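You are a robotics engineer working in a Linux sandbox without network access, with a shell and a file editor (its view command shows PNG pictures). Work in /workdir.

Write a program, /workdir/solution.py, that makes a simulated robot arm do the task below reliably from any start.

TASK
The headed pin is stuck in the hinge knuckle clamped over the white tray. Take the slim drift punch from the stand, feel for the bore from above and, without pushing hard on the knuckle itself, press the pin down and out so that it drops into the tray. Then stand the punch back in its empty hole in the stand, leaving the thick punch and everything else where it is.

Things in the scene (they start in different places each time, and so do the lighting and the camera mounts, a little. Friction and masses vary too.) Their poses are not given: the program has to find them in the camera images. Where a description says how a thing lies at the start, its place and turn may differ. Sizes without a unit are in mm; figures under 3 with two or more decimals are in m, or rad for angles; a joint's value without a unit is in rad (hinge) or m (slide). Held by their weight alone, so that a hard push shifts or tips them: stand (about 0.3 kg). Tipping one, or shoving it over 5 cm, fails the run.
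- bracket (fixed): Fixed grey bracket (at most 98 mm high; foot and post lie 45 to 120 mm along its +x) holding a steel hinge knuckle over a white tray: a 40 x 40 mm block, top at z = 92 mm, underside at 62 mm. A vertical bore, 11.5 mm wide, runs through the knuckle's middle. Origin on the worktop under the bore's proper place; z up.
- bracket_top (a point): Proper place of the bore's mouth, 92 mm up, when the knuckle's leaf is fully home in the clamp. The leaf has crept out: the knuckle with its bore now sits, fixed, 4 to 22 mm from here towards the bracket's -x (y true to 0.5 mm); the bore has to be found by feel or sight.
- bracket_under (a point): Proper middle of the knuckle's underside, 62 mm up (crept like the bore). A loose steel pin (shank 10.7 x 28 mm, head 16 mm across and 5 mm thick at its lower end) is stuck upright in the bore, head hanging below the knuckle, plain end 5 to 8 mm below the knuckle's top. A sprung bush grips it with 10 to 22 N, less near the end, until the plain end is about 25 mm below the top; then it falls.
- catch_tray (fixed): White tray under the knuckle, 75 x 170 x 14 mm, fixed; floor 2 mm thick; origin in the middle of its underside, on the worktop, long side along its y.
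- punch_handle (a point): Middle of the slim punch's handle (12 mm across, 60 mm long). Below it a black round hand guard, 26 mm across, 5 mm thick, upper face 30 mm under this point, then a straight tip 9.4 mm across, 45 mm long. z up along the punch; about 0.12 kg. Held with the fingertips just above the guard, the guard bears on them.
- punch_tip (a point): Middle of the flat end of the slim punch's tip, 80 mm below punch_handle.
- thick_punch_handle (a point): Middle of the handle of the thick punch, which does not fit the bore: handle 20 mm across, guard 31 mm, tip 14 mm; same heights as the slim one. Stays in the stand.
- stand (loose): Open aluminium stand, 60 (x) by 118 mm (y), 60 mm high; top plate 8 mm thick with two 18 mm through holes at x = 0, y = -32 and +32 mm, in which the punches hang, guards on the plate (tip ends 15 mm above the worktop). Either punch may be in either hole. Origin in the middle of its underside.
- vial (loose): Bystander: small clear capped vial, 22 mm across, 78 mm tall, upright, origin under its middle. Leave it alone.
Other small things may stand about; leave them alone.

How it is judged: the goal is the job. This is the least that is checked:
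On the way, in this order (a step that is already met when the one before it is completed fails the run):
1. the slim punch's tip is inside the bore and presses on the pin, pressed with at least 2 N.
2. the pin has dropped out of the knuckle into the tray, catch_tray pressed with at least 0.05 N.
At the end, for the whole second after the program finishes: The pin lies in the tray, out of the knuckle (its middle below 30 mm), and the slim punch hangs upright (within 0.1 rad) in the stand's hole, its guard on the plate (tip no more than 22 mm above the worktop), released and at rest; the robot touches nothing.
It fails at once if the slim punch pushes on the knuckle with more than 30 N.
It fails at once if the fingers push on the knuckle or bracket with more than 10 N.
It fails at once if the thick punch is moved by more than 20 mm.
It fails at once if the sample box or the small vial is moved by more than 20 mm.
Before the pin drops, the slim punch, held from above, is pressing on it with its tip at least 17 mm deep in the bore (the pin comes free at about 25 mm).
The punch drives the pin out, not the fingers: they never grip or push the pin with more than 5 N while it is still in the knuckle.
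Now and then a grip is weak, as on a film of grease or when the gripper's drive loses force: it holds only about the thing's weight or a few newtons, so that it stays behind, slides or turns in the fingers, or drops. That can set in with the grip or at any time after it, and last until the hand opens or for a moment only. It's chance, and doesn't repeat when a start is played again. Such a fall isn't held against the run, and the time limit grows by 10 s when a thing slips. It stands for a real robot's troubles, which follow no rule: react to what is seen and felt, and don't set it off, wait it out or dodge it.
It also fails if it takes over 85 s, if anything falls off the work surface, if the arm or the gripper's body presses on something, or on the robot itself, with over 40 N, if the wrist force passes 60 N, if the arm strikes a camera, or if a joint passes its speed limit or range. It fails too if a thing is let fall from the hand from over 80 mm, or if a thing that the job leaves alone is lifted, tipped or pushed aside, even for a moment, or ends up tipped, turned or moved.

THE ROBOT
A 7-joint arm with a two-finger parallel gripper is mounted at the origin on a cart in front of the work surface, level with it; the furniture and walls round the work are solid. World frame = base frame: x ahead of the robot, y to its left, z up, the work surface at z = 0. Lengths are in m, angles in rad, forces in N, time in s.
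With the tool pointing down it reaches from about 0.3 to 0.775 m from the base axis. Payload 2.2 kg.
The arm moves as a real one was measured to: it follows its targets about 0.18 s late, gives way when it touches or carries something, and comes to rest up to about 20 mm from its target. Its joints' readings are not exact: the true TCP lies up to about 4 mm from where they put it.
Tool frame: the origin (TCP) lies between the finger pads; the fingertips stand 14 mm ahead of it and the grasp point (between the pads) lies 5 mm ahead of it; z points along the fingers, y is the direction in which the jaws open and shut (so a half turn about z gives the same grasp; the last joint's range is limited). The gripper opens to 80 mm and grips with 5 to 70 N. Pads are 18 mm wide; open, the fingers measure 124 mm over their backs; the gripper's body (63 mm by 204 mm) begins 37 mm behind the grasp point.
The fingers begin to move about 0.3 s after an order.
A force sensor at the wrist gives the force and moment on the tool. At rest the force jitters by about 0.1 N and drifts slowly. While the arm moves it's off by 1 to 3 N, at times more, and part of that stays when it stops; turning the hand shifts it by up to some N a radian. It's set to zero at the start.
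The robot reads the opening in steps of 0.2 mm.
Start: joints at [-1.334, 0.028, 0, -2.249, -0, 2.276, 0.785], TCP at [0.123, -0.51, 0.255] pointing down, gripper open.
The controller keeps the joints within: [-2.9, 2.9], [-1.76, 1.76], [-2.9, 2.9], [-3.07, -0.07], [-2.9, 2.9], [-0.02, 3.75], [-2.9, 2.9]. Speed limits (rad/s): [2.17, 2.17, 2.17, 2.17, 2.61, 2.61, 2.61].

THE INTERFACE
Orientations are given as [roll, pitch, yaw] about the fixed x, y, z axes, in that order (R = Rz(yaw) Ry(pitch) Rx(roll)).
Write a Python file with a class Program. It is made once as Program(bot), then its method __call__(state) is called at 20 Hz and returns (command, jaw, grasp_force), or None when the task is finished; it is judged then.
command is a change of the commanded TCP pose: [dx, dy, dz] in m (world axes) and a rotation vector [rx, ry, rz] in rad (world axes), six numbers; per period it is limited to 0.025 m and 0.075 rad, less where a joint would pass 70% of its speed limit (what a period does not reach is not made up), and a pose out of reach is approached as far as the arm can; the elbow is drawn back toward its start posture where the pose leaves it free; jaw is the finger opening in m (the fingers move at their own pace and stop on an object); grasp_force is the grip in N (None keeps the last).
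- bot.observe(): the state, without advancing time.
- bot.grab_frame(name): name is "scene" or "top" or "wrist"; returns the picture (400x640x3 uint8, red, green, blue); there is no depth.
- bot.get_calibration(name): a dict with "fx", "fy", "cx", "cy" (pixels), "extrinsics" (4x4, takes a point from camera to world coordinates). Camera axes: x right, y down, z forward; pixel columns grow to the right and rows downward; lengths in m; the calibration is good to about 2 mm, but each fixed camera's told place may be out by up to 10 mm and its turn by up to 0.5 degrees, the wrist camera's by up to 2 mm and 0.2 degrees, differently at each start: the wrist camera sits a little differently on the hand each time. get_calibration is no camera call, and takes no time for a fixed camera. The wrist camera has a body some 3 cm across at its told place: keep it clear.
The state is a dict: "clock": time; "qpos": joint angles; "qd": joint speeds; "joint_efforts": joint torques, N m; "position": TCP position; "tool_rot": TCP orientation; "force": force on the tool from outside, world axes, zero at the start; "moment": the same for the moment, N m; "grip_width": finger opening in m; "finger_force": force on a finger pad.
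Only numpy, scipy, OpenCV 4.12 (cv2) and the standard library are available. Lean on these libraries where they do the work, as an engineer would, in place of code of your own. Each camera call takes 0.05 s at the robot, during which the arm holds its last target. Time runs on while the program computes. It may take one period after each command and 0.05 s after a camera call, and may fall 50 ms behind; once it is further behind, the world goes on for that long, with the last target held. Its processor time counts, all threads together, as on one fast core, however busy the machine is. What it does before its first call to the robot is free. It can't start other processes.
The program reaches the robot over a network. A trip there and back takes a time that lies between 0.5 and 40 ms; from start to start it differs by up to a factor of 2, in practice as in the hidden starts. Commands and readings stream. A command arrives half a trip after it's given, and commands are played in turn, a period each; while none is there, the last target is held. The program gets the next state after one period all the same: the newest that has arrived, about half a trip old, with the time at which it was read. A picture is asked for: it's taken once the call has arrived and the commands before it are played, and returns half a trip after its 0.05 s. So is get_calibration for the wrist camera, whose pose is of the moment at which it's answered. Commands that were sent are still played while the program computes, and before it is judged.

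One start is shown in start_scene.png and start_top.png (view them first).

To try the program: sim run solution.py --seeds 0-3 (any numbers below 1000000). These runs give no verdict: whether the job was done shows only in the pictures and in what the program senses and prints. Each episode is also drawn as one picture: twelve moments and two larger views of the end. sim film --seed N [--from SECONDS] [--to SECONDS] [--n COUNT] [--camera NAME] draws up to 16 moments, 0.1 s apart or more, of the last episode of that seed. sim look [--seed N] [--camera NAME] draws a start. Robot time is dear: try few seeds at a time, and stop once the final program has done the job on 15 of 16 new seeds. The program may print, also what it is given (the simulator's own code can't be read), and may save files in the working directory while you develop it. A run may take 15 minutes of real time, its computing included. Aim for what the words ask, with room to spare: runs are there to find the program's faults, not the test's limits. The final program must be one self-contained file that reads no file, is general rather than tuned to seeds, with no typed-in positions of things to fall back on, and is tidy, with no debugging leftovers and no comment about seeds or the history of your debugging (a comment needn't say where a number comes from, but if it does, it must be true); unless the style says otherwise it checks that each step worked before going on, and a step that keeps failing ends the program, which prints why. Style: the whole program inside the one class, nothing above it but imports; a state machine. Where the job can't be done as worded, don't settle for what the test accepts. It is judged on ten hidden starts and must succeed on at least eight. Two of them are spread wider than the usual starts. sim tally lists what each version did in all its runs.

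```bash
cd /workdir; ls -la; sim --help; nproc
```

View /workdir/start_scene.png

View /workdir/start_top.png

```text
total 760
drwxr-xr-x  3 agent agent   4096 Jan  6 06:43 .
drwxr-xr-x 23 root  root    4096 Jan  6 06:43 ..
drwxr-xr-x  2 agent agent   4096 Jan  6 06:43 pics
-rw-r--r--  1 agent agent 433270 Jan  1  1970 start_scene.png
-rw-r--r--  1 agent agent 328351 Jan  1  1970 start_top.png
usage: sim [-h] {run,look,film,tally} ...

positional arguments:
  {run,look,film,tally}

options:
  -h, --help            show this help message and exit
4
```

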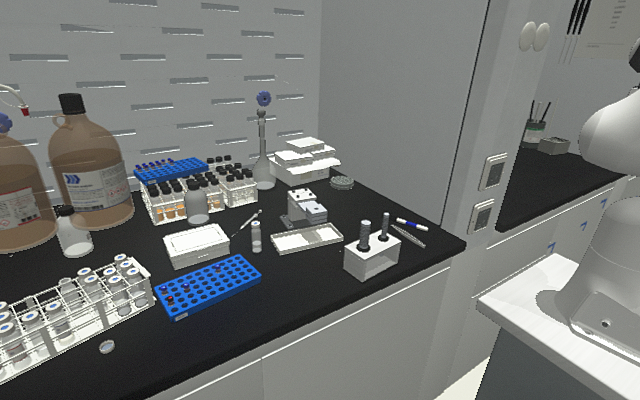

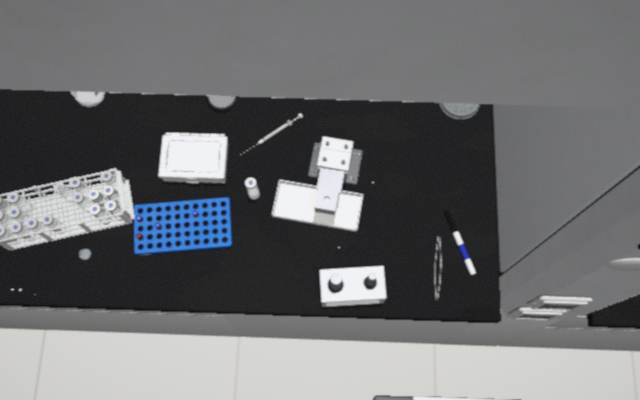

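```bash
cd /workdir; for c in run look film tally; do sim $c --help; done; ls pics; python3 -c "import cv2,scipy,sys;print(cv2.__version__,scipy.__version__,sys.version)"; pip list 2>/dev/null
```

```bash
cd /workdir; for s in 1 2 3; do sim look --seed $s --camera top; done; sim look --seed 1 --camera wrist; ls pics
```

```text
usage: sim run [-h] [--seeds SEEDS] [--film] program

positional arguments:
  program

options:
  -h, --help     show this help message and exit
  --seeds SEEDS
  --film
usage: sim look [-h] [--seed SEED] [--camera CAMERA]

options:
  -h, --help       show this help message and exit
  --seed SEED
  --camera CAMERA
usage: sim film [-h] [--seed SEED] [--from START] [--to STOP] [--n N]
                [--camera CAMERA]

options:
  -h, --help       show this help message and exit
  --seed SEED
  --from START
  --to STOP
  --n N
  --camera CAMERA
usage: sim tally [-h] [program]

positional arguments:
  program

options:
  -h, --help  show this help message and exit
4.12.0 1.16.1 3.13.15 (main, Aug  5 2026, 12:25:43) [GCC 15.3.0]
```

```text
picture: /workdir/pics/look_1.png
picture: /workdir/pics/look_2.png
picture: /workdir/pics/look_3.png
picture: /workdir/pics/look_4.png
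look_1.png
look_2.png
look_3.png
look_4.png
```

View /workdir/pics/look_1.png

View /workdir/pics/look_2.png

View /workdir/pics/look_3.png

View /workdir/pics/look_4.png

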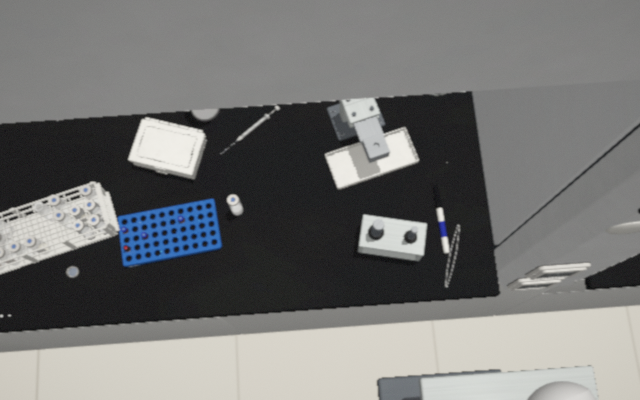

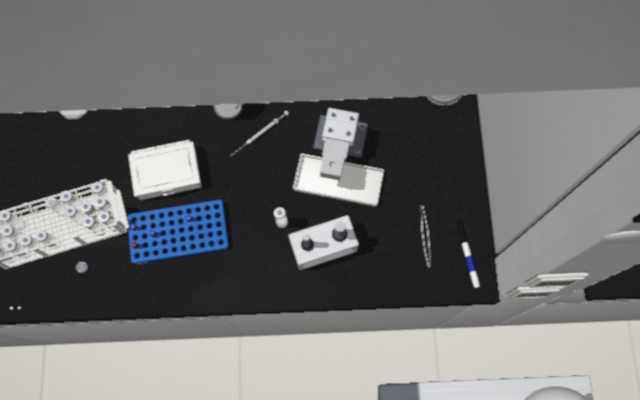

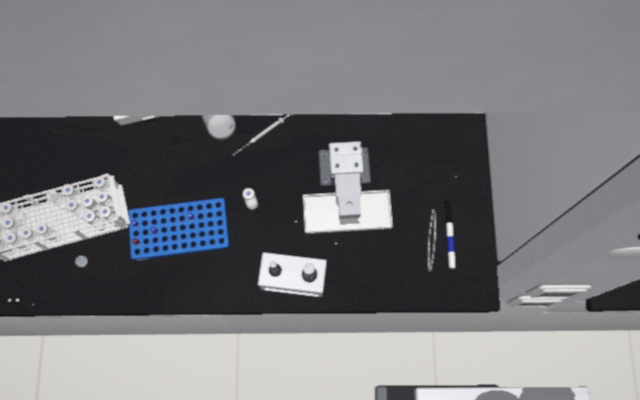

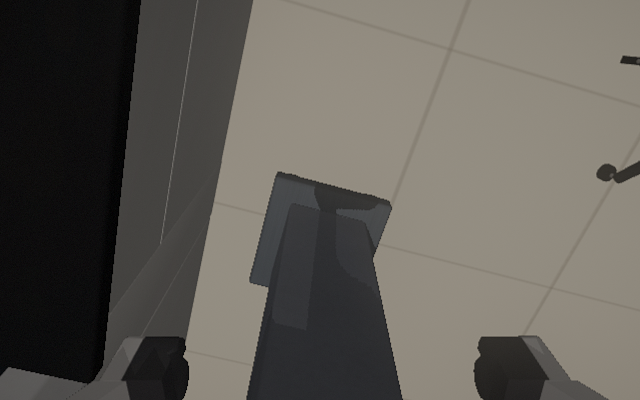

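```bash
cd /workdir; mkdir -p d; cat > probe0.py <<'E'
import numpy as np, cv2, pickle, os, time
class Program:
    def __init__(s,bot):
        s.bot=bot
    def __call__(s,st):
        d={'st':st}
        for n in('top','scene','wrist'):
            d[n]=(s.bot.grab_frame(n),s.bot.get_calibration(n))
        k=len([f for f in os.listdir('/workdir/d') if f.startswith('s0_')])
        pickle.dump(d,open('/workdir/d/s0_%d_%d.pkl'%(k,os.getpid()),'wb'))
        np.set_printoptions(precision=4,suppress=True)
        if k==0:
            print(st)
            for n in('top','scene','wrist'): print(n,d[n][1])
        return None
E
time sim run probe0.py --seeds 0-11; ls d
```

```text
seed 0: ran (1.56 s)
  peaks (forces smoothed over 0.04 s; joint_speed as a share of its limit): {'wrist_N': 0.05, 'joint_speed': 0.0}
seed 1: ran (1.52 s)
  peaks (forces smoothed over 0.04 s; joint_speed as a share of its limit): {'wrist_N': 0.05, 'joint_speed': 0.0}
seed 2: ran (1.56 s)
  peaks (forces smoothed over 0.04 s; joint_speed as a share of its limit): {'wrist_N': 0.05, 'joint_speed': 0.0}
  printed:
    {'clock': 0.0, 'qpos': array([-1.3341,  0.0276,  0.0001, -2.2527, -0.    ,  2.2766,  0.7854]), 'qd': array([ 0.0014,  0.0008,  0.0013, -0.0017,  0.0012,  0.001 ,  0.0001]), 'joint_efforts': array([ -0.0041, -29.4362,   0.0205,  21.4811,   0.4771,   2.4362,
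             0.0253]), 'position': array([ 0.1228, -0.5089,  0.2532]), 'tool_rot': array([-3.1416,  0.0036, -1.334 ]), 'force': array([0., 0., 0.]), 'moment': array([ 0.0009,  0.0047, -0.0026]), 'finger_force': 0.0, 'grip_width': 0.08058499999999999}
    top {'fx': 704.3513040429416, 'fy': 704.3513040429416, 'cx': 318.0295773671594, 'cy': 189.54509223757992, 'extrinsics': array([[-0.042 , -0.9542,  0.2963,  0.1175],
           [-0.9991,  0.0435, -0.0014,  0.3355],
           [-0.0116, -0.2961, -0.9551,  1.3644],
           [ 0.    ,  0.    ,  0.    ,  1.    ]])}
    scene {'fx': 335.0711382231148, 'fy': 335.0711382231148, 'cx': 314.1745533389052, 'cy': 198.31277992260593, 'extrinsics': array([[-0.5332, -0.3917,  0.7498, -0.1309],
           [-0.846 ,  0.2486, -0.4717,  0.7173],
           [-0.0016, -0.8859, -0.464 ,  0.4653],
           [ 0.    ,  0.    ,  0.    ,  1.    ]])}
    wrist {'fx': 423.0856077752244, 'fy': 423.0856077752244, 'cx': 313.74147995557695, 'cy': 197.90472214616895, 'extrinsics': array([[-0.9723, -0.2153, -0.091 ,  0.1484],
           [-0.2338,  0.8977,  0.3734, -0.5892],
           [ 0.0013,  0.3844, -0.9232,  0.3311],
           [ 0.    ,  0.    ,  0.    ,  1.    ]])}
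seed 3: ran (1.57 s)
  peaks (forces smoothed over 0.04 s; joint_speed as a share of its limit): {'wrist_N': 0.05, 'joint_speed': 0.0}
seed 4: ran (1.54 s)
  peaks (forces smoothed over 0.04 s; joint_speed as a share of its limit): {'wrist_N': 0.05, 'joint_speed': 0.0}
seed 5: ran (1.53 s)
  peaks (forces smoothed over 0.04 s; joint_speed as a share of its limit): {'wrist_N': 0.05, 'joint_speed': 0.0}
seed 6: ran (1.52 s)
  peaks (forces smoothed over 0.04 s; joint_speed as a share of its limit): {'wrist_N': 0.05, 'joint_speed': 0.0}
seed 7: ran (1.52 s)
  peaks (forces smoothed over 0.04 s; joint_speed as a share of its limit): {'wrist_N': 0.05, 'joint_speed': 0.0}
seed 8: ran (1.52 s)
  peaks (forces smoothed over 0.04 s; joint_speed as a share of its limit): {'wrist_N': 0.05, 'joint_speed': 0.0}
seed 9: ran (1.53 s)
  peaks (forces smoothed over 0.04 s; joint_speed as a share of its limit): {'wrist_N': 0.05, 'joint_speed': 0.0}
seed 10: ran (1.55 s)
  peaks (forces smoothed over 0.04 s; joint_speed as a share of its limit): {'wrist_N': 0.05, 'joint_speed': 0.0}
seed 11: ran (1.52 s)
  peaks (forces smoothed over 0.04 s; joint_speed as a share of its limit): {'wrist_N': 0.05, 'joint_speed': 0.0}
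12 run
s0_0_986.pkl
s0_10_1061.pkl
s0_11_1069.pkl
s0_1_987.pkl
s0_2_991.pkl
s0_3_982.pkl
s0_4_1017.pkl
s0_5_1020.pkl
s0_6_1023.pkl
s0_7_1026.pkl
s0_8_1044.pkl
s0_9_1052.pkl

real	1m27.306s
user	0m0.066s
sys	0m0.138s
```

```bash
cd /workdir; cat > v0.py <<'E'
import pickle,glob,numpy as np,cv2
from scipy.spatial.transform import Rotation as Ro
np.set_printoptions(precision=4,suppress=True)
def rect(im,c,z,x0,x1,y0,y1,res):
    xs=np.arange(x1,x0,-res); ys=np.arange(y1,y0,-res)
    X,Y=np.meshgrid(xs,ys,indexing='ij')
    P=np.stack([X,Y,np.full_like(X,z)],-1); T=np.array(c['extrinsics'])
    q=(P-T[:3,3])@T[:3,:3]
    return cv2.remap(im,(c['fx']*q[...,0]/q[...,2]+c['cx']).astype('f'),(c['fy']*q[...,1]/q[...,2]+c['cy']).astype('f'),cv2.INTER_CUBIC)
if __name__=='__main__':
  o=[]
  for f in sorted(glob.glob('d/s0*')):
    d=pickle.load(open(f,'rb'))
    o.append(rect(*d['top'],0.0,0.3,0.8,0.05,0.55,0.00125)[:400,:400])
    R=Ro.from_euler('xyz',d['st']['tool_rot']).as_matrix();T=d['wrist'][1]['extrinsics']
    print(f,R.T@(T[:3,3]-d['st']['position']),Ro.from_matrix(R.T@T[:3,:3]).as_euler('xyz'),d['wrist'][1]['fx'],d['top'][1]['extrinsics'][:3,3])
  cv2.imwrite('o.png',np.vstack([np.hstack(o[i:i+4]) for i in(0,4,8)])[...,::-1])
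E
python3 v0.py; ls pics
```

View /workdir/o.png

```text
d/s0_0_986.pkl [ 0.0837 -0.006  -0.0783] [-0.3909  0.0013  1.5716] 423.0856077752244 [0.1175 0.3355 1.3644]
d/s0_10_1061.pkl [ 0.0837 -0.006  -0.0783] [-0.3909  0.0013  1.5716] 423.0856077752244 [0.1193 0.3359 1.3622]
d/s0_11_1069.pkl [ 0.0837 -0.006  -0.0783] [-0.3909  0.0013  1.5716] 423.0856077752244 [0.1051 0.3404 1.3306]
d/s0_1_987.pkl [ 0.0837 -0.006  -0.0783] [-0.3909  0.0013  1.5716] 423.0856077752244 [0.1323 0.3353 1.3585]
d/s0_2_991.pkl [ 0.0837 -0.006  -0.0783] [-0.3909  0.0013  1.5716] 423.0856077752244 [0.1277 0.3449 1.3311]
d/s0_3_982.pkl [ 0.0837 -0.006  -0.0783] [-0.3909  0.0013  1.5716] 423.0856077752244 [0.1329 0.3541 1.3387]
d/s0_4_1017.pkl [ 0.0837 -0.006  -0.0783] [-0.3909  0.0013  1.5716] 423.0856077752244 [0.1307 0.3425 1.3259]
d/s0_5_1020.pkl [ 0.0837 -0.006  -0.0783] [-0.3909  0.0013  1.5716] 423.0856077752244 [0.1064 0.342  1.3571]
d/s0_6_1023.pkl [ 0.0837 -0.006  -0.0783] [-0.3909  0.0013  1.5716] 423.0856077752244 [0.1124 0.3243 1.3609]
d/s0_7_1026.pkl [ 0.0837 -0.006  -0.0783] [-0.3909  0.0013  1.5716] 423.0856077752244 [0.128  0.3517 1.3288]
d/s0_8_1044.pkl [ 0.0837 -0.006  -0.0783] [-0.3909  0.0013  1.5716] 423.0856077752244 [0.1052 0.3465 1.3529]
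d/s0_9_1052.pkl [ 0.0837 -0.006  -0.0783] [-0.3909  0.0013  1.5716] 423.0856077752244 [0.1065 0.3394 1.3569]
look_1.png
look_2.png
look_3.png
look_4.png
```

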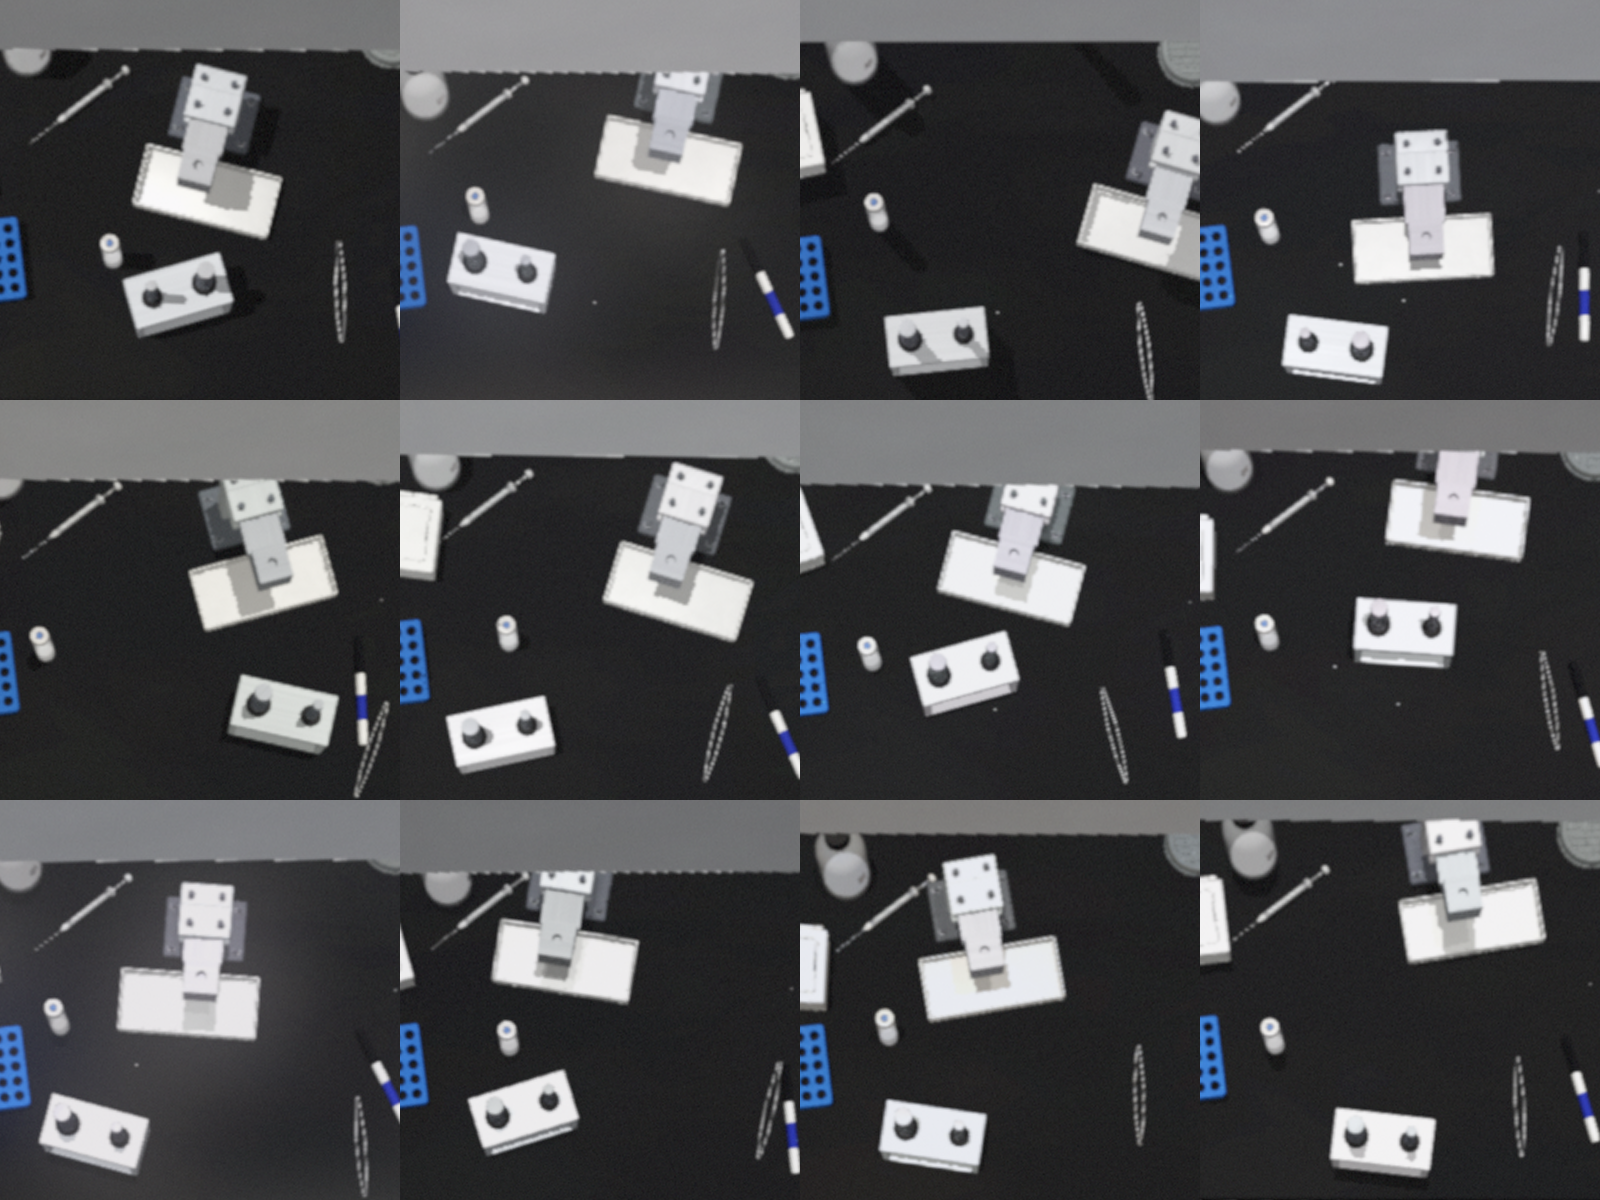

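```bash
cd /workdir; cat > v1.py <<'E'
import pickle,glob,numpy as np,cv2
d=pickle.load(open(glob.glob('d/s0_0_*')[0],'rb'))
cv2.imwrite('o.png',np.vstack([cv2.resize(d[n][0],None,fx=2,fy=2,interpolation=cv2.INTER_CUBIC) for n in('top','scene')])[...,::-1])
E
python3 v1.py; sim film --seed 0 --n 2; ls pics
```

View /workdir/o.png

```text
picture: /workdir/pics/part_0_0.png
look_1.png
look_2.png
look_3.png
look_4.png
part_0_0.png
```

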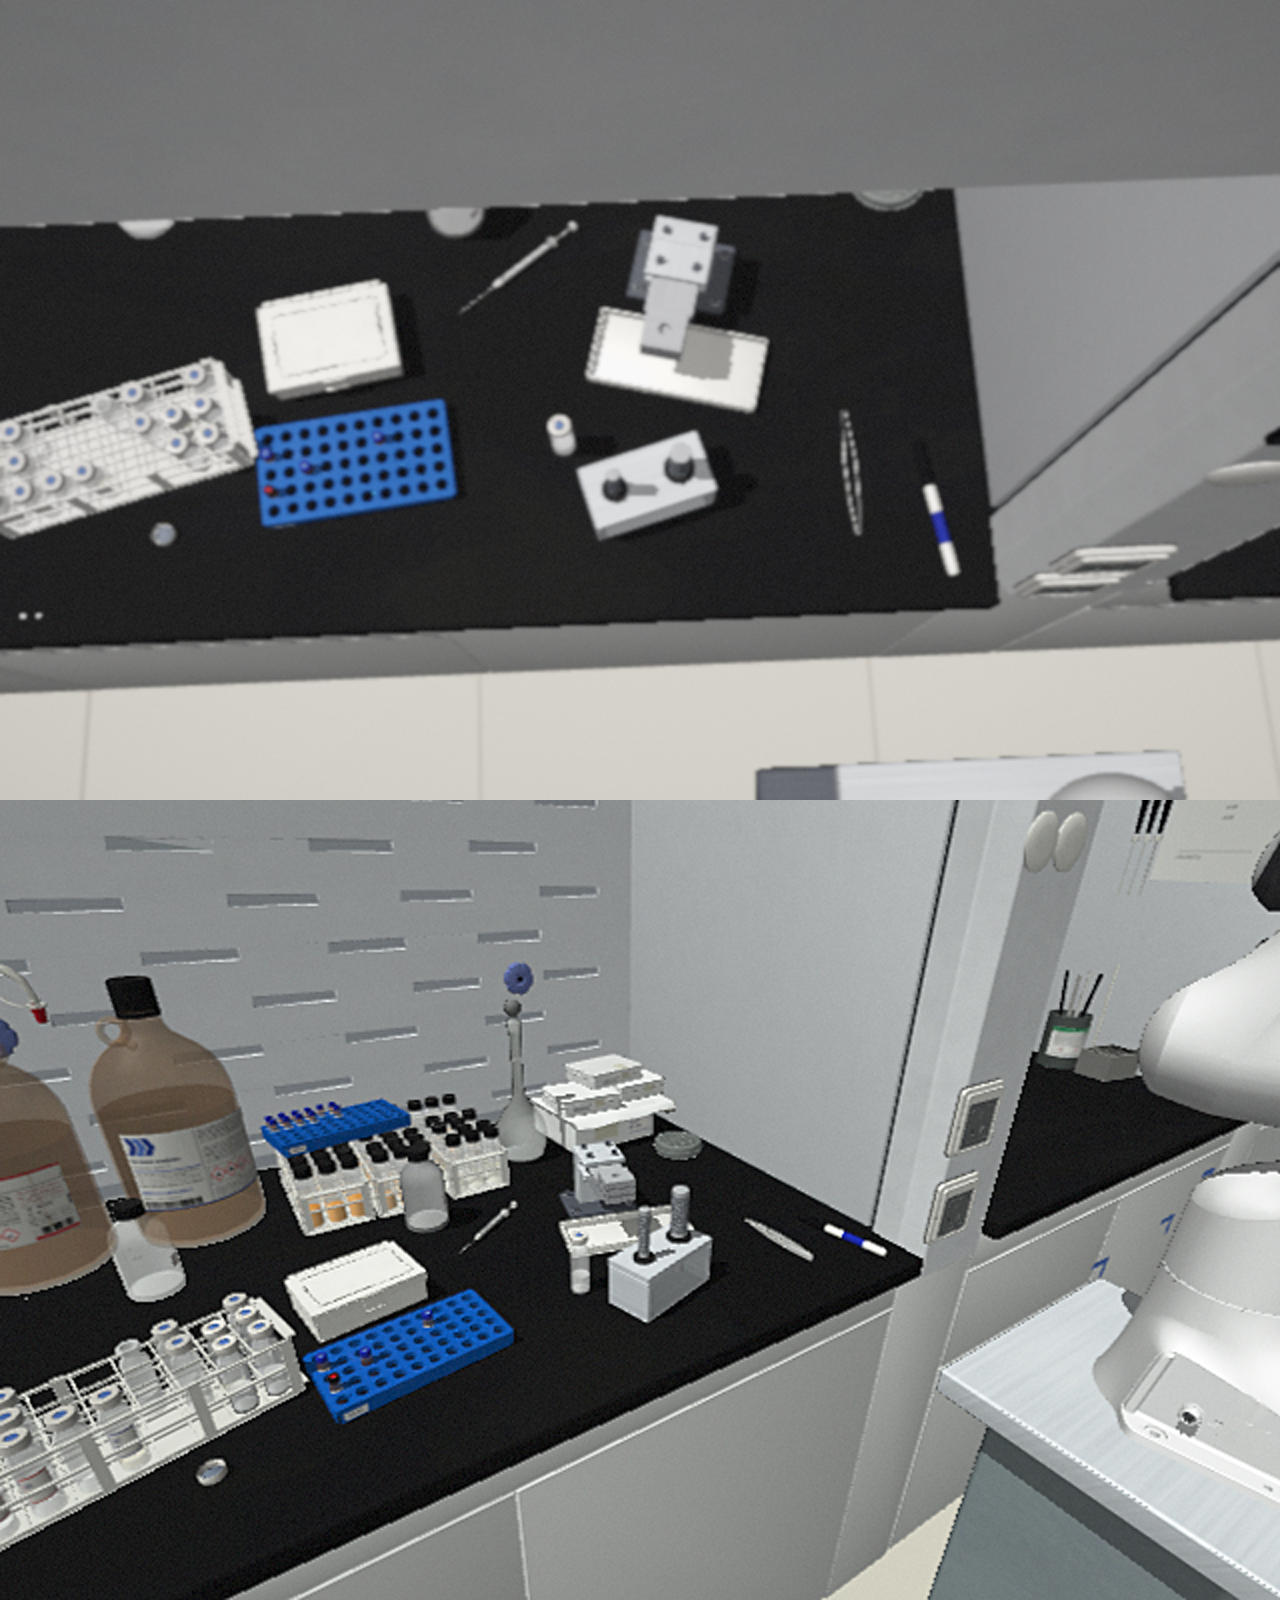

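```bash
cd /workdir; cat > v2.py <<'E'
import pickle,glob,numpy as np,cv2
np.set_printoptions(precision=3,suppress=True)
d=pickle.load(open(glob.glob('d/s0_0_*')[0],'rb'))
def ray(n,u,v):
    c=d[n][1];T=c['extrinsics']
    if n=='scene':v-=800
    return T[:3,3],T[:3,:3]@[(u/2-c['cx'])/c['fx'],(v/2-c['cy'])/c['fy'],1]
def pl(n,u,v,ax,val):
    o,r=ray(n,u,v);return o+r*(val-o[ax])/r[ax]
for p in[(998,603),(992,515),(953,188),(1172,598),(1168,580),(0,648)]:print('top',pl('top',*p,2,0))
for p in[(922,1265),(875,1225),(985,1228),(997,1235)]:print('sc',pl('scene',*p,2,0))
for x in (.3,.33,.36,.38,.4):print('sash',pl('top',953,188,0,x))
for x in (.28,.3,.32):print(pl('scene',1040,800,0,x),pl('scene',1105,800,0,x),pl('top',1280,450,0,x))
E
python3 v2.py
```

View /workdir/pics/part_0_0.png

```text
top [ 0.299 -0.005  0.   ]
top [ 0.385 -0.01   0.   ]
top [ 0.737 -0.01   0.   ]
top [ 0.297 -0.173  0.   ]
top [ 0.314 -0.172  0.   ]
top [0.298 0.956 0.   ]
sc [0.268 0.032 0.   ]
sc [0.367 0.001 0.   ]
sc [ 0.281 -0.119  0.   ]
sc [ 0.261 -0.116  0.   ]
sash [0.3   0.234 0.962]
sash [0.33  0.217 0.896]
sash [0.36 0.2  0.83]
sash [0.38  0.189 0.786]
sash [0.4   0.178 0.742]
[0.28  0.002 0.503] [ 0.28  -0.115  0.506] [0.28  0.012 0.673]
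[ 0.3   -0.033  0.504] [ 0.3   -0.156  0.508] [ 0.3   -0.028  0.588]
[ 0.32  -0.067  0.506] [ 0.32  -0.196  0.51 ] [ 0.32  -0.068  0.502]
```

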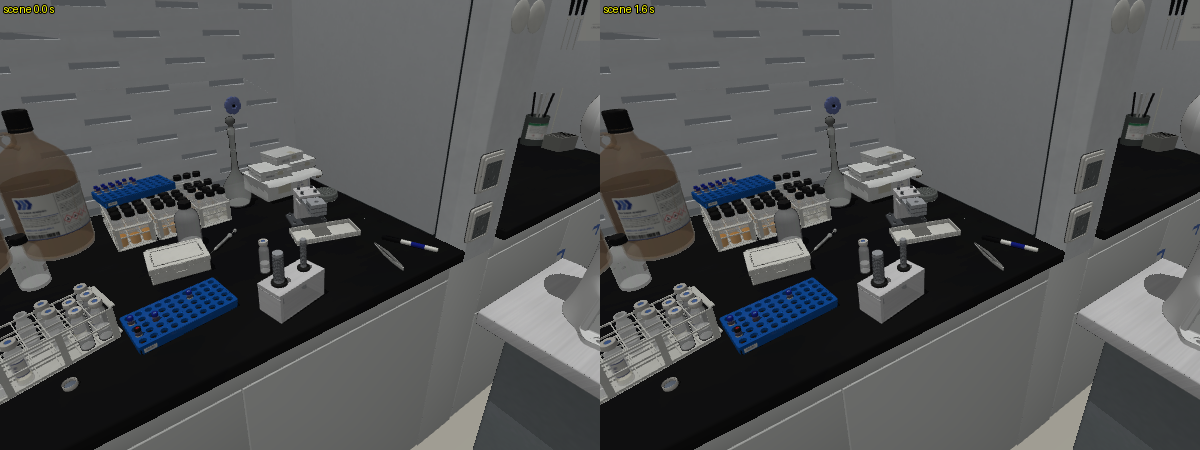

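```bash
cd /workdir; cat > kin.py <<'E'
import numpy as np
from scipy.spatial.transform import Rotation as Ro
A=[0,0,0,.0825,-.0825,0,.088];D=[.333,0,.316,0,.384,0,0];AL=np.array([0,-1,1,1,-1,1,1])*np.pi/2
def fk(q):
    T=np.eye(4);F=[]
    for a,d,al,t in zip(A,D,AL,q):
        c,s,ca,sa=np.cos(t),np.sin(t),np.cos(al),np.sin(al)
        T=T@np.array([[c,-s,0,a],[s*ca,c*ca,-sa,-sa*d],[s*sa,c*sa,ca,ca*d],[0,0,0,1]]);F.append(T)
    E=np.eye(4);E[:3,:3]=Ro.from_euler('z',-np.pi/4).as_matrix();E[2,3]=.107+.0984
    return F+[T@E]
q0=np.array([-1.334,0.028,0,-2.249,0,2.276,0.785])
def ik(q,p,R,k=0.05):
    for i in range(5):
        F=fk(q);e=np.r_[p-F[-1][:3,3],Ro.from_matrix(R@F[-1][:3,:3].T).as_rotvec()]
        J=np.array([np.r_[np.cross(f[:3,2],F[-1][:3,3]-f[:3,3]),f[:3,2]] for f in F[:7]]).T
        P=np.linalg.pinv(J);q=q+P@e+(np.eye(7)-P@J)@(q0-q)*k*(i==0)
    return q
if __name__=='__main__':
  np.set_printoptions(precision=2,suppress=True)
  print(fk(q0)[-1]*1000)
  W=np.array([[.524,-1.334,.255,0],[.17,-1.1,.42,0],[.17,.75,.42,0],[.45,.65,.25,.9],[.55,.2,.2,1.37]])
  for k in(0,.05):
    q=q0
    for a,b in zip(W,W[1:]):
      for i,s in enumerate(np.linspace(0,1,41)[1:]):
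        r,az,z,y=a+(b-a)*s;qq=q
        q=ik(q,np.array([r*np.cos(az),r*np.sin(az),z]),Ro.from_euler('xyz',[np.pi,0,az+y]).as_matrix(),k)
        if i%10==9:print(k,q,abs(q-qq).max().round(3)*20,fk(q)[3][:3,3])
E
python3 kin.py
```

```text
[[  234.98  -972.      -0.23   123.11]
 [ -972.    -234.98     0.97  -510.16]
 [   -1.      -0.   -1000.     254.65]
 [    0.       0.       0.    1000.  ]]
0 [-1.3  -0.29  0.03 -2.49  0.01  2.2   0.78] 0.66 [-0.    0.01  0.66]
0 [-1.26 -0.64  0.04 -2.66  0.03  2.02  0.76] 0.72 [-0.03  0.12  0.64]
0 [-1.22 -1.    0.05 -2.76  0.04  1.75  0.74] 0.72 [-0.07  0.21  0.57]
0 [-1.18 -1.33  0.04 -2.76  0.04  1.43  0.72] 0.66 [-0.11  0.27  0.49]
0 [-0.94 -1.35  0.15 -2.75  0.15  1.41  0.54] 0.5 [-0.16  0.24  0.48]
0 [-0.69 -1.39  0.25 -2.74  0.25  1.37  0.37] 0.5 [-0.22  0.2   0.47]
0 [-0.44 -1.44  0.33 -2.73  0.34  1.31  0.2 ] 0.5 [-0.26  0.15  0.45]
0 [-0.18 -1.52  0.39 -2.71  0.42  1.23  0.02] 0.5 [-0.3   0.09  0.43]
0 [-0.16 -1.34  0.57 -2.74  0.56  1.47 -0.11] 0.5 [-0.28  0.09  0.47]
0 [-0.21 -1.08  0.75 -2.7   0.66  1.72 -0.28] 0.54 [-0.23  0.11  0.53]
0 [-0.34 -0.8   0.95 -2.61  0.68  1.97 -0.44] 0.5800000000000001 [-0.16  0.13  0.59]
0 [-0.59 -0.5   1.22 -2.47  0.58  2.2  -0.55] 0.7000000000000001 [-0.06  0.13  0.62]
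0 [-0.82 -0.36  1.35 -2.41  0.47  2.27 -0.58] 0.54 [-0.01  0.12  0.64]
0 [-1.19 -0.25  1.61 -2.35  0.35  2.33 -0.6 ] 0.9199999999999999 [0.05 0.11 0.64]
0 [-1.58 -0.33  1.87 -2.27  0.43  2.32 -0.77] 0.62 [0.08 0.12 0.62]
0 [-1.84 -0.43  2.01 -2.18  0.52  2.3  -0.95] 0.48 [0.12 0.14 0.61]
0.05 [-1.3  -0.29  0.03 -2.49  0.01  2.2   0.78] 0.66 [-0.    0.01  0.66]
0.05 [-1.26 -0.64  0.04 -2.66  0.03  2.02  0.76] 0.72 [-0.03  0.12  0.64]
0.05 [-1.22 -1.    0.04 -2.76  0.04  1.75  0.74] 0.72 [-0.07  0.21  0.57]
0.05 [-1.18 -1.33  0.04 -2.76  0.04  1.43  0.72] 0.66 [-0.11  0.27  0.49]
0.05 [-0.91 -1.34  0.14 -2.75  0.13  1.41  0.57] 0.56 [-0.17  0.24  0.48]
0.05 [-0.62 -1.37  0.22 -2.75  0.21  1.38  0.43] 0.6 [-0.23  0.18  0.47]
0.05 [-0.32 -1.41  0.28 -2.74  0.29  1.34  0.3 ] 0.62 [-0.28  0.11  0.46]
0.05 [-0.01 -1.46  0.34 -2.73  0.35  1.3   0.17] 0.62 [-0.3   0.03  0.45]
0.05 [ 0.09 -1.21  0.44 -2.77  0.41  1.59  0.08] 0.62 [-0.27  0.01  0.51]
0.05 [ 0.13 -0.89  0.5  -2.74  0.4   1.89 -0.03] 0.68 [-0.2   0.01  0.59]
0.05 [ 0.1  -0.55  0.56 -2.64  0.33  2.14 -0.16] 0.66 [-0.11  0.03  0.64]
0.05 [-0.01 -0.22  0.65 -2.5   0.18  2.31 -0.25] 0.66 [-0.01  0.05  0.66]
0.05 [-0.15 -0.11  0.69 -2.43  0.09  2.35 -0.3 ] 0.3 [0.04 0.05 0.65]
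0.05 [-0.29  0.01  0.72 -2.36 -0.01  2.37 -0.34] 0.28 [0.08 0.03 0.65]
0.05 [-0.42  0.13  0.74 -2.28 -0.13  2.38 -0.38] 0.24 [0.12 0.01 0.64]
0.05 [-0.53  0.25  0.74 -2.2  -0.24  2.37 -0.42] 0.21999999999999997 [ 0.15 -0.02  0.62]
```

```bash
cd /workdir; cat > coarse.py <<'E'
import numpy as np,cv2
def rectify(im,c,z,ctr,half,res):
    n=int(round(half/res)); g=np.arange(-n,n+1)*res
    T=np.array(c['extrinsics']);K=np.array([[c['fx'],0,c['cx']],[0,c['fy'],c['cy']],[0,0,1]])
    o=np.array([ctr[0]-n*res,ctr[1]-n*res,z])
    H=K@T[:3,:3].T@np.column_stack([[res,0,0],[0,res,0],o-T[:3,3]])
    return cv2.warpPerspective(im,H,(2*n+1,2*n+1),flags=cv2.INTER_LINEAR|cv2.WARP_INVERSE_MAP),o[:2]
def coarse(im,c,kind):
    res=.003
    g=im.min(2).astype('f');g=np.clip((g-55)/50,0,1)
    r,o=rectify(g,c,.06 if kind=='stand' else .01,(.52,.33),.36,res)
    best=(-9,)
    a=np.arange(-38,39)*res;X,Y=np.meshgrid(a,a)
    for yaw in np.arange(-1.5,1.6,.1):
        u=X*np.cos(yaw)+Y*np.sin(yaw);v=-X*np.sin(yaw)+Y*np.cos(yaw)
        if kind=='stand':
            d=np.hypot(u,abs(v)-.032);e=np.maximum(abs(u)-.03,abs(v)-.059)
            parts=[((e<0)&(d>.018),1),((d<.013),-.5),((e>.003)&(e<.02),-.7)]
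        else:
            e=np.maximum(abs(u)-.0375,abs(v)-.085)
            parts=[(e<0,1),((e>.002)&(e<.016)&((u<0)|(abs(v)>.05)),-1)]
        k=sum(w*m/m.sum() for m,w in parts).astype('f')
        s=cv2.filter2D(r,-1,k);_,m,_,l=cv2.minMaxLoc(s)
        if m>best[0]:best=(m,o+np.array(l)*res,yaw)
    return best
if __name__=='__main__':
  import pickle,glob,time
  np.set_printoptions(precision=3,suppress=True)
  for f in sorted(glob.glob('d/s0*')):
    d=pickle.load(open(f,'rb'));t=time.process_time()
    print(coarse(*d['top'],'stand'),coarse(*d['top'],'tray'),time.process_time()-t)
E
python3 coarse.py | sed 's/np.float64//g'
```

```text
(0.6848914623260498, array([0.421, 0.327]), (0.3000000000000016)) (0.8902674317359924, array([0.556, 0.294]), (-0.19999999999999885)) 1.7072811959999998
(0.4974842369556427, array([0.448, 0.42 ]), (-0.19999999999999885)) (0.8961535096168518, array([0.595, 0.216]), (-0.19999999999999885)) 1.631109091
(0.6940467953681946, array([0.364, 0.378]), (0.10000000000000142)) (0.9389721751213074, array([0.505, 0.114]), (-0.29999999999999893)) 1.6494550510000003
(0.6006852984428406, array([0.355, 0.378]), (-0.09999999999999876)) (0.8975802659988403, array([0.487, 0.273]), (0.10000000000000142)) 1.6466253389999999
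(0.7228155732154846, array([0.397, 0.204]), (-0.19999999999999885)) (0.9301015734672546, array([0.568, 0.222]), (0.3000000000000016)) 1.5744978420000004
(0.6498616337776184, array([0.373, 0.42 ]), (0.2000000000000015)) (0.9186407923698425, array([0.556, 0.204]), (-0.29999999999999893)) 1.1944748800000013
(0.6389354467391968, array([0.448, 0.345]), (0.3000000000000016)) (0.9207395911216736, array([0.574, 0.288]), (-0.29999999999999893)) 1.174537333
(0.636526882648468, array([0.499, 0.297]), (-0.09999999999999876)) (0.8917882442474365, array([0.646, 0.231]), (-0.09999999999999876)) 1.5257850170000005
(0.5518844723701477, array([0.373, 0.429]), (-0.29999999999999893)) (0.7375052571296692, array([0.541, 0.315]), (-0.09999999999999876)) 1.1710480210000007
(0.6879968643188477, array([0.4  , 0.393]), (0.3000000000000016)) (0.8982856869697571, array([0.595, 0.345]), (-0.19999999999999885)) 1.082047167999999
(0.6544592976570129, array([0.37 , 0.384]), (-0.19999999999999885)) (0.8992302417755127, array([0.571, 0.312]), (0.2000000000000015)) 1.198093032000001
(0.6778711080551147, array([0.364, 0.324]), (-0.09999999999999876)) (0.8902136087417603, array([0.643, 0.21 ]), (0.2000000000000015)) 1.5071477430000009
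```

```bash
cd /workdir; cat > probe1.py <<'E'
import numpy as np, cv2, pickle, os
from scipy.spatial.transform import Rotation as Ro
E
sed -n '2,/return best/p' coarse.py >> probe1.py; cat >> probe1.py <<'E'
class Program:
    def __init__(s,bot):
        s.bot=bot;s.g=None;s.log=[];s.pics=[];s.jaw=.08
    def __call__(s,st):
        s.st=st
        if s.g is None:
            s.p=np.array(st['position']);s.R=Ro.from_euler('xyz',st['tool_rot']);s.g=s.run()
        try:p,R=next(s.g)
        except StopIteration:
            pickle.dump((s.log,s.pics),open('/workdir/d/p1_%d.pkl'%os.getpid(),'wb'));return None
        c=np.r_[p-s.p,(R*s.R.inv()).as_rotvec()];s.p=p;s.R=R
        s.log.append((st,p,R.as_euler('xyz')))
        return c,s.jaw,20
    def down(s,y):return Ro.from_euler('xyz',[np.pi,0,y])
    def move(s,p,y,T):
        p0,R0=s.p,s.R;w=(s.down(y)*R0.inv()).as_rotvec();n=int(T*20)
        for i in range(1,n+1):
            a=(1-np.cos(np.pi*i/n))/2
            yield p0+(np.array(p)-p0)*a,Ro.from_rotvec(w*a)*R0
    def wait(s,T):
        for i in range(int(T*20)):yield s.p,s.R
    def pic(s,n='wrist'):
        s.pics.append((n,s.bot.grab_frame(n),s.bot.get_calibration(n),s.st))
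    def run(s):
        s.pic('top');_,im,c,_=s.pics[0]
        _,S,sy=coarse(im,c,'stand');_,B,by=coarse(im,c,'tray');print(S,sy,B,by)
        yield from s.move([.16*np.cos(-1.1),.16*np.sin(-1.1),.40],-1.1,2)
        for i in range(1,41):
            a=-1.1+2.0*(1-np.cos(np.pi*i/40))/2
            yield np.array([.16*np.cos(a),.16*np.sin(a),.40]),s.down(a)
        yield from s.move([.36,.3,.28],np.pi/2,2)
        yield from s.move([B[0],B[1],.2],np.pi/2,1.5)
        yield from s.wait(1);s.pic();s.pic('scene')
        yield from s.move([B[0],B[1],.165],np.pi/2,.7)
        yield from s.wait(1);s.pic()
        p=s.p
        for ax in range(3):
            for d in(.006,-.006,0):
                yield from s.move(p+np.eye(3)[ax]*d,np.pi/2,1);yield from s.wait(.4)
        yield from s.move([B[0],B[1],.2],np.pi/2,.5)
        yield from s.move([S[0],S[1],.2],np.pi/2+sy,1.5)
        yield from s.wait(1);s.pic()
        yield from s.move([S[0],S[1],.165],np.pi/2+sy,.7)
        yield from s.wait(1);s.pic();s.pic('scene')
E
sim run probe1.py --seeds 0-1; ls d pics
```

```text
seed 0: ran (29.82 s, 0.36 s of it while the program computed)
  peaks (forces smoothed over 0.04 s; joint_speed as a share of its limit): {'wrist_N': 0.95, 'joint_speed': 0.55}
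  printed:
    [0.373 0.42 ] 0.2000000000000015 [0.556 0.204] -0.29999999999999893
seed 1: ran (29.72 s, 0.36 s of it while the program computed)
  peaks (forces smoothed over 0.04 s; joint_speed as a share of its limit): {'wrist_N': 0.89, 'joint_speed': 0.55}
  printed:
    [0.397 0.204] -0.19999999999999885 [0.568 0.222] 0.3000000000000016
seed 0 drawn, picture: /workdir/pics/film_14_0.png
seed 1 drawn, picture: /workdir/pics/film_14_1.png
2 run
d:
p1_1233.pkl
p1_1234.pkl
s0_0_986.pkl
s0_10_1061.pkl
s0_11_1069.pkl
s0_1_987.pkl
s0_2_991.pkl
s0_3_982.pkl
s0_4_1017.pkl
s0_5_1020.pkl
s0_6_1023.pkl
s0_7_1026.pkl
s0_8_1044.pkl
s0_9_1052.pkl

pics:
film_14_0.png
film_14_1.png
look_1.png
look_2.png
look_3.png
look_4.png
part_0_0.png
```

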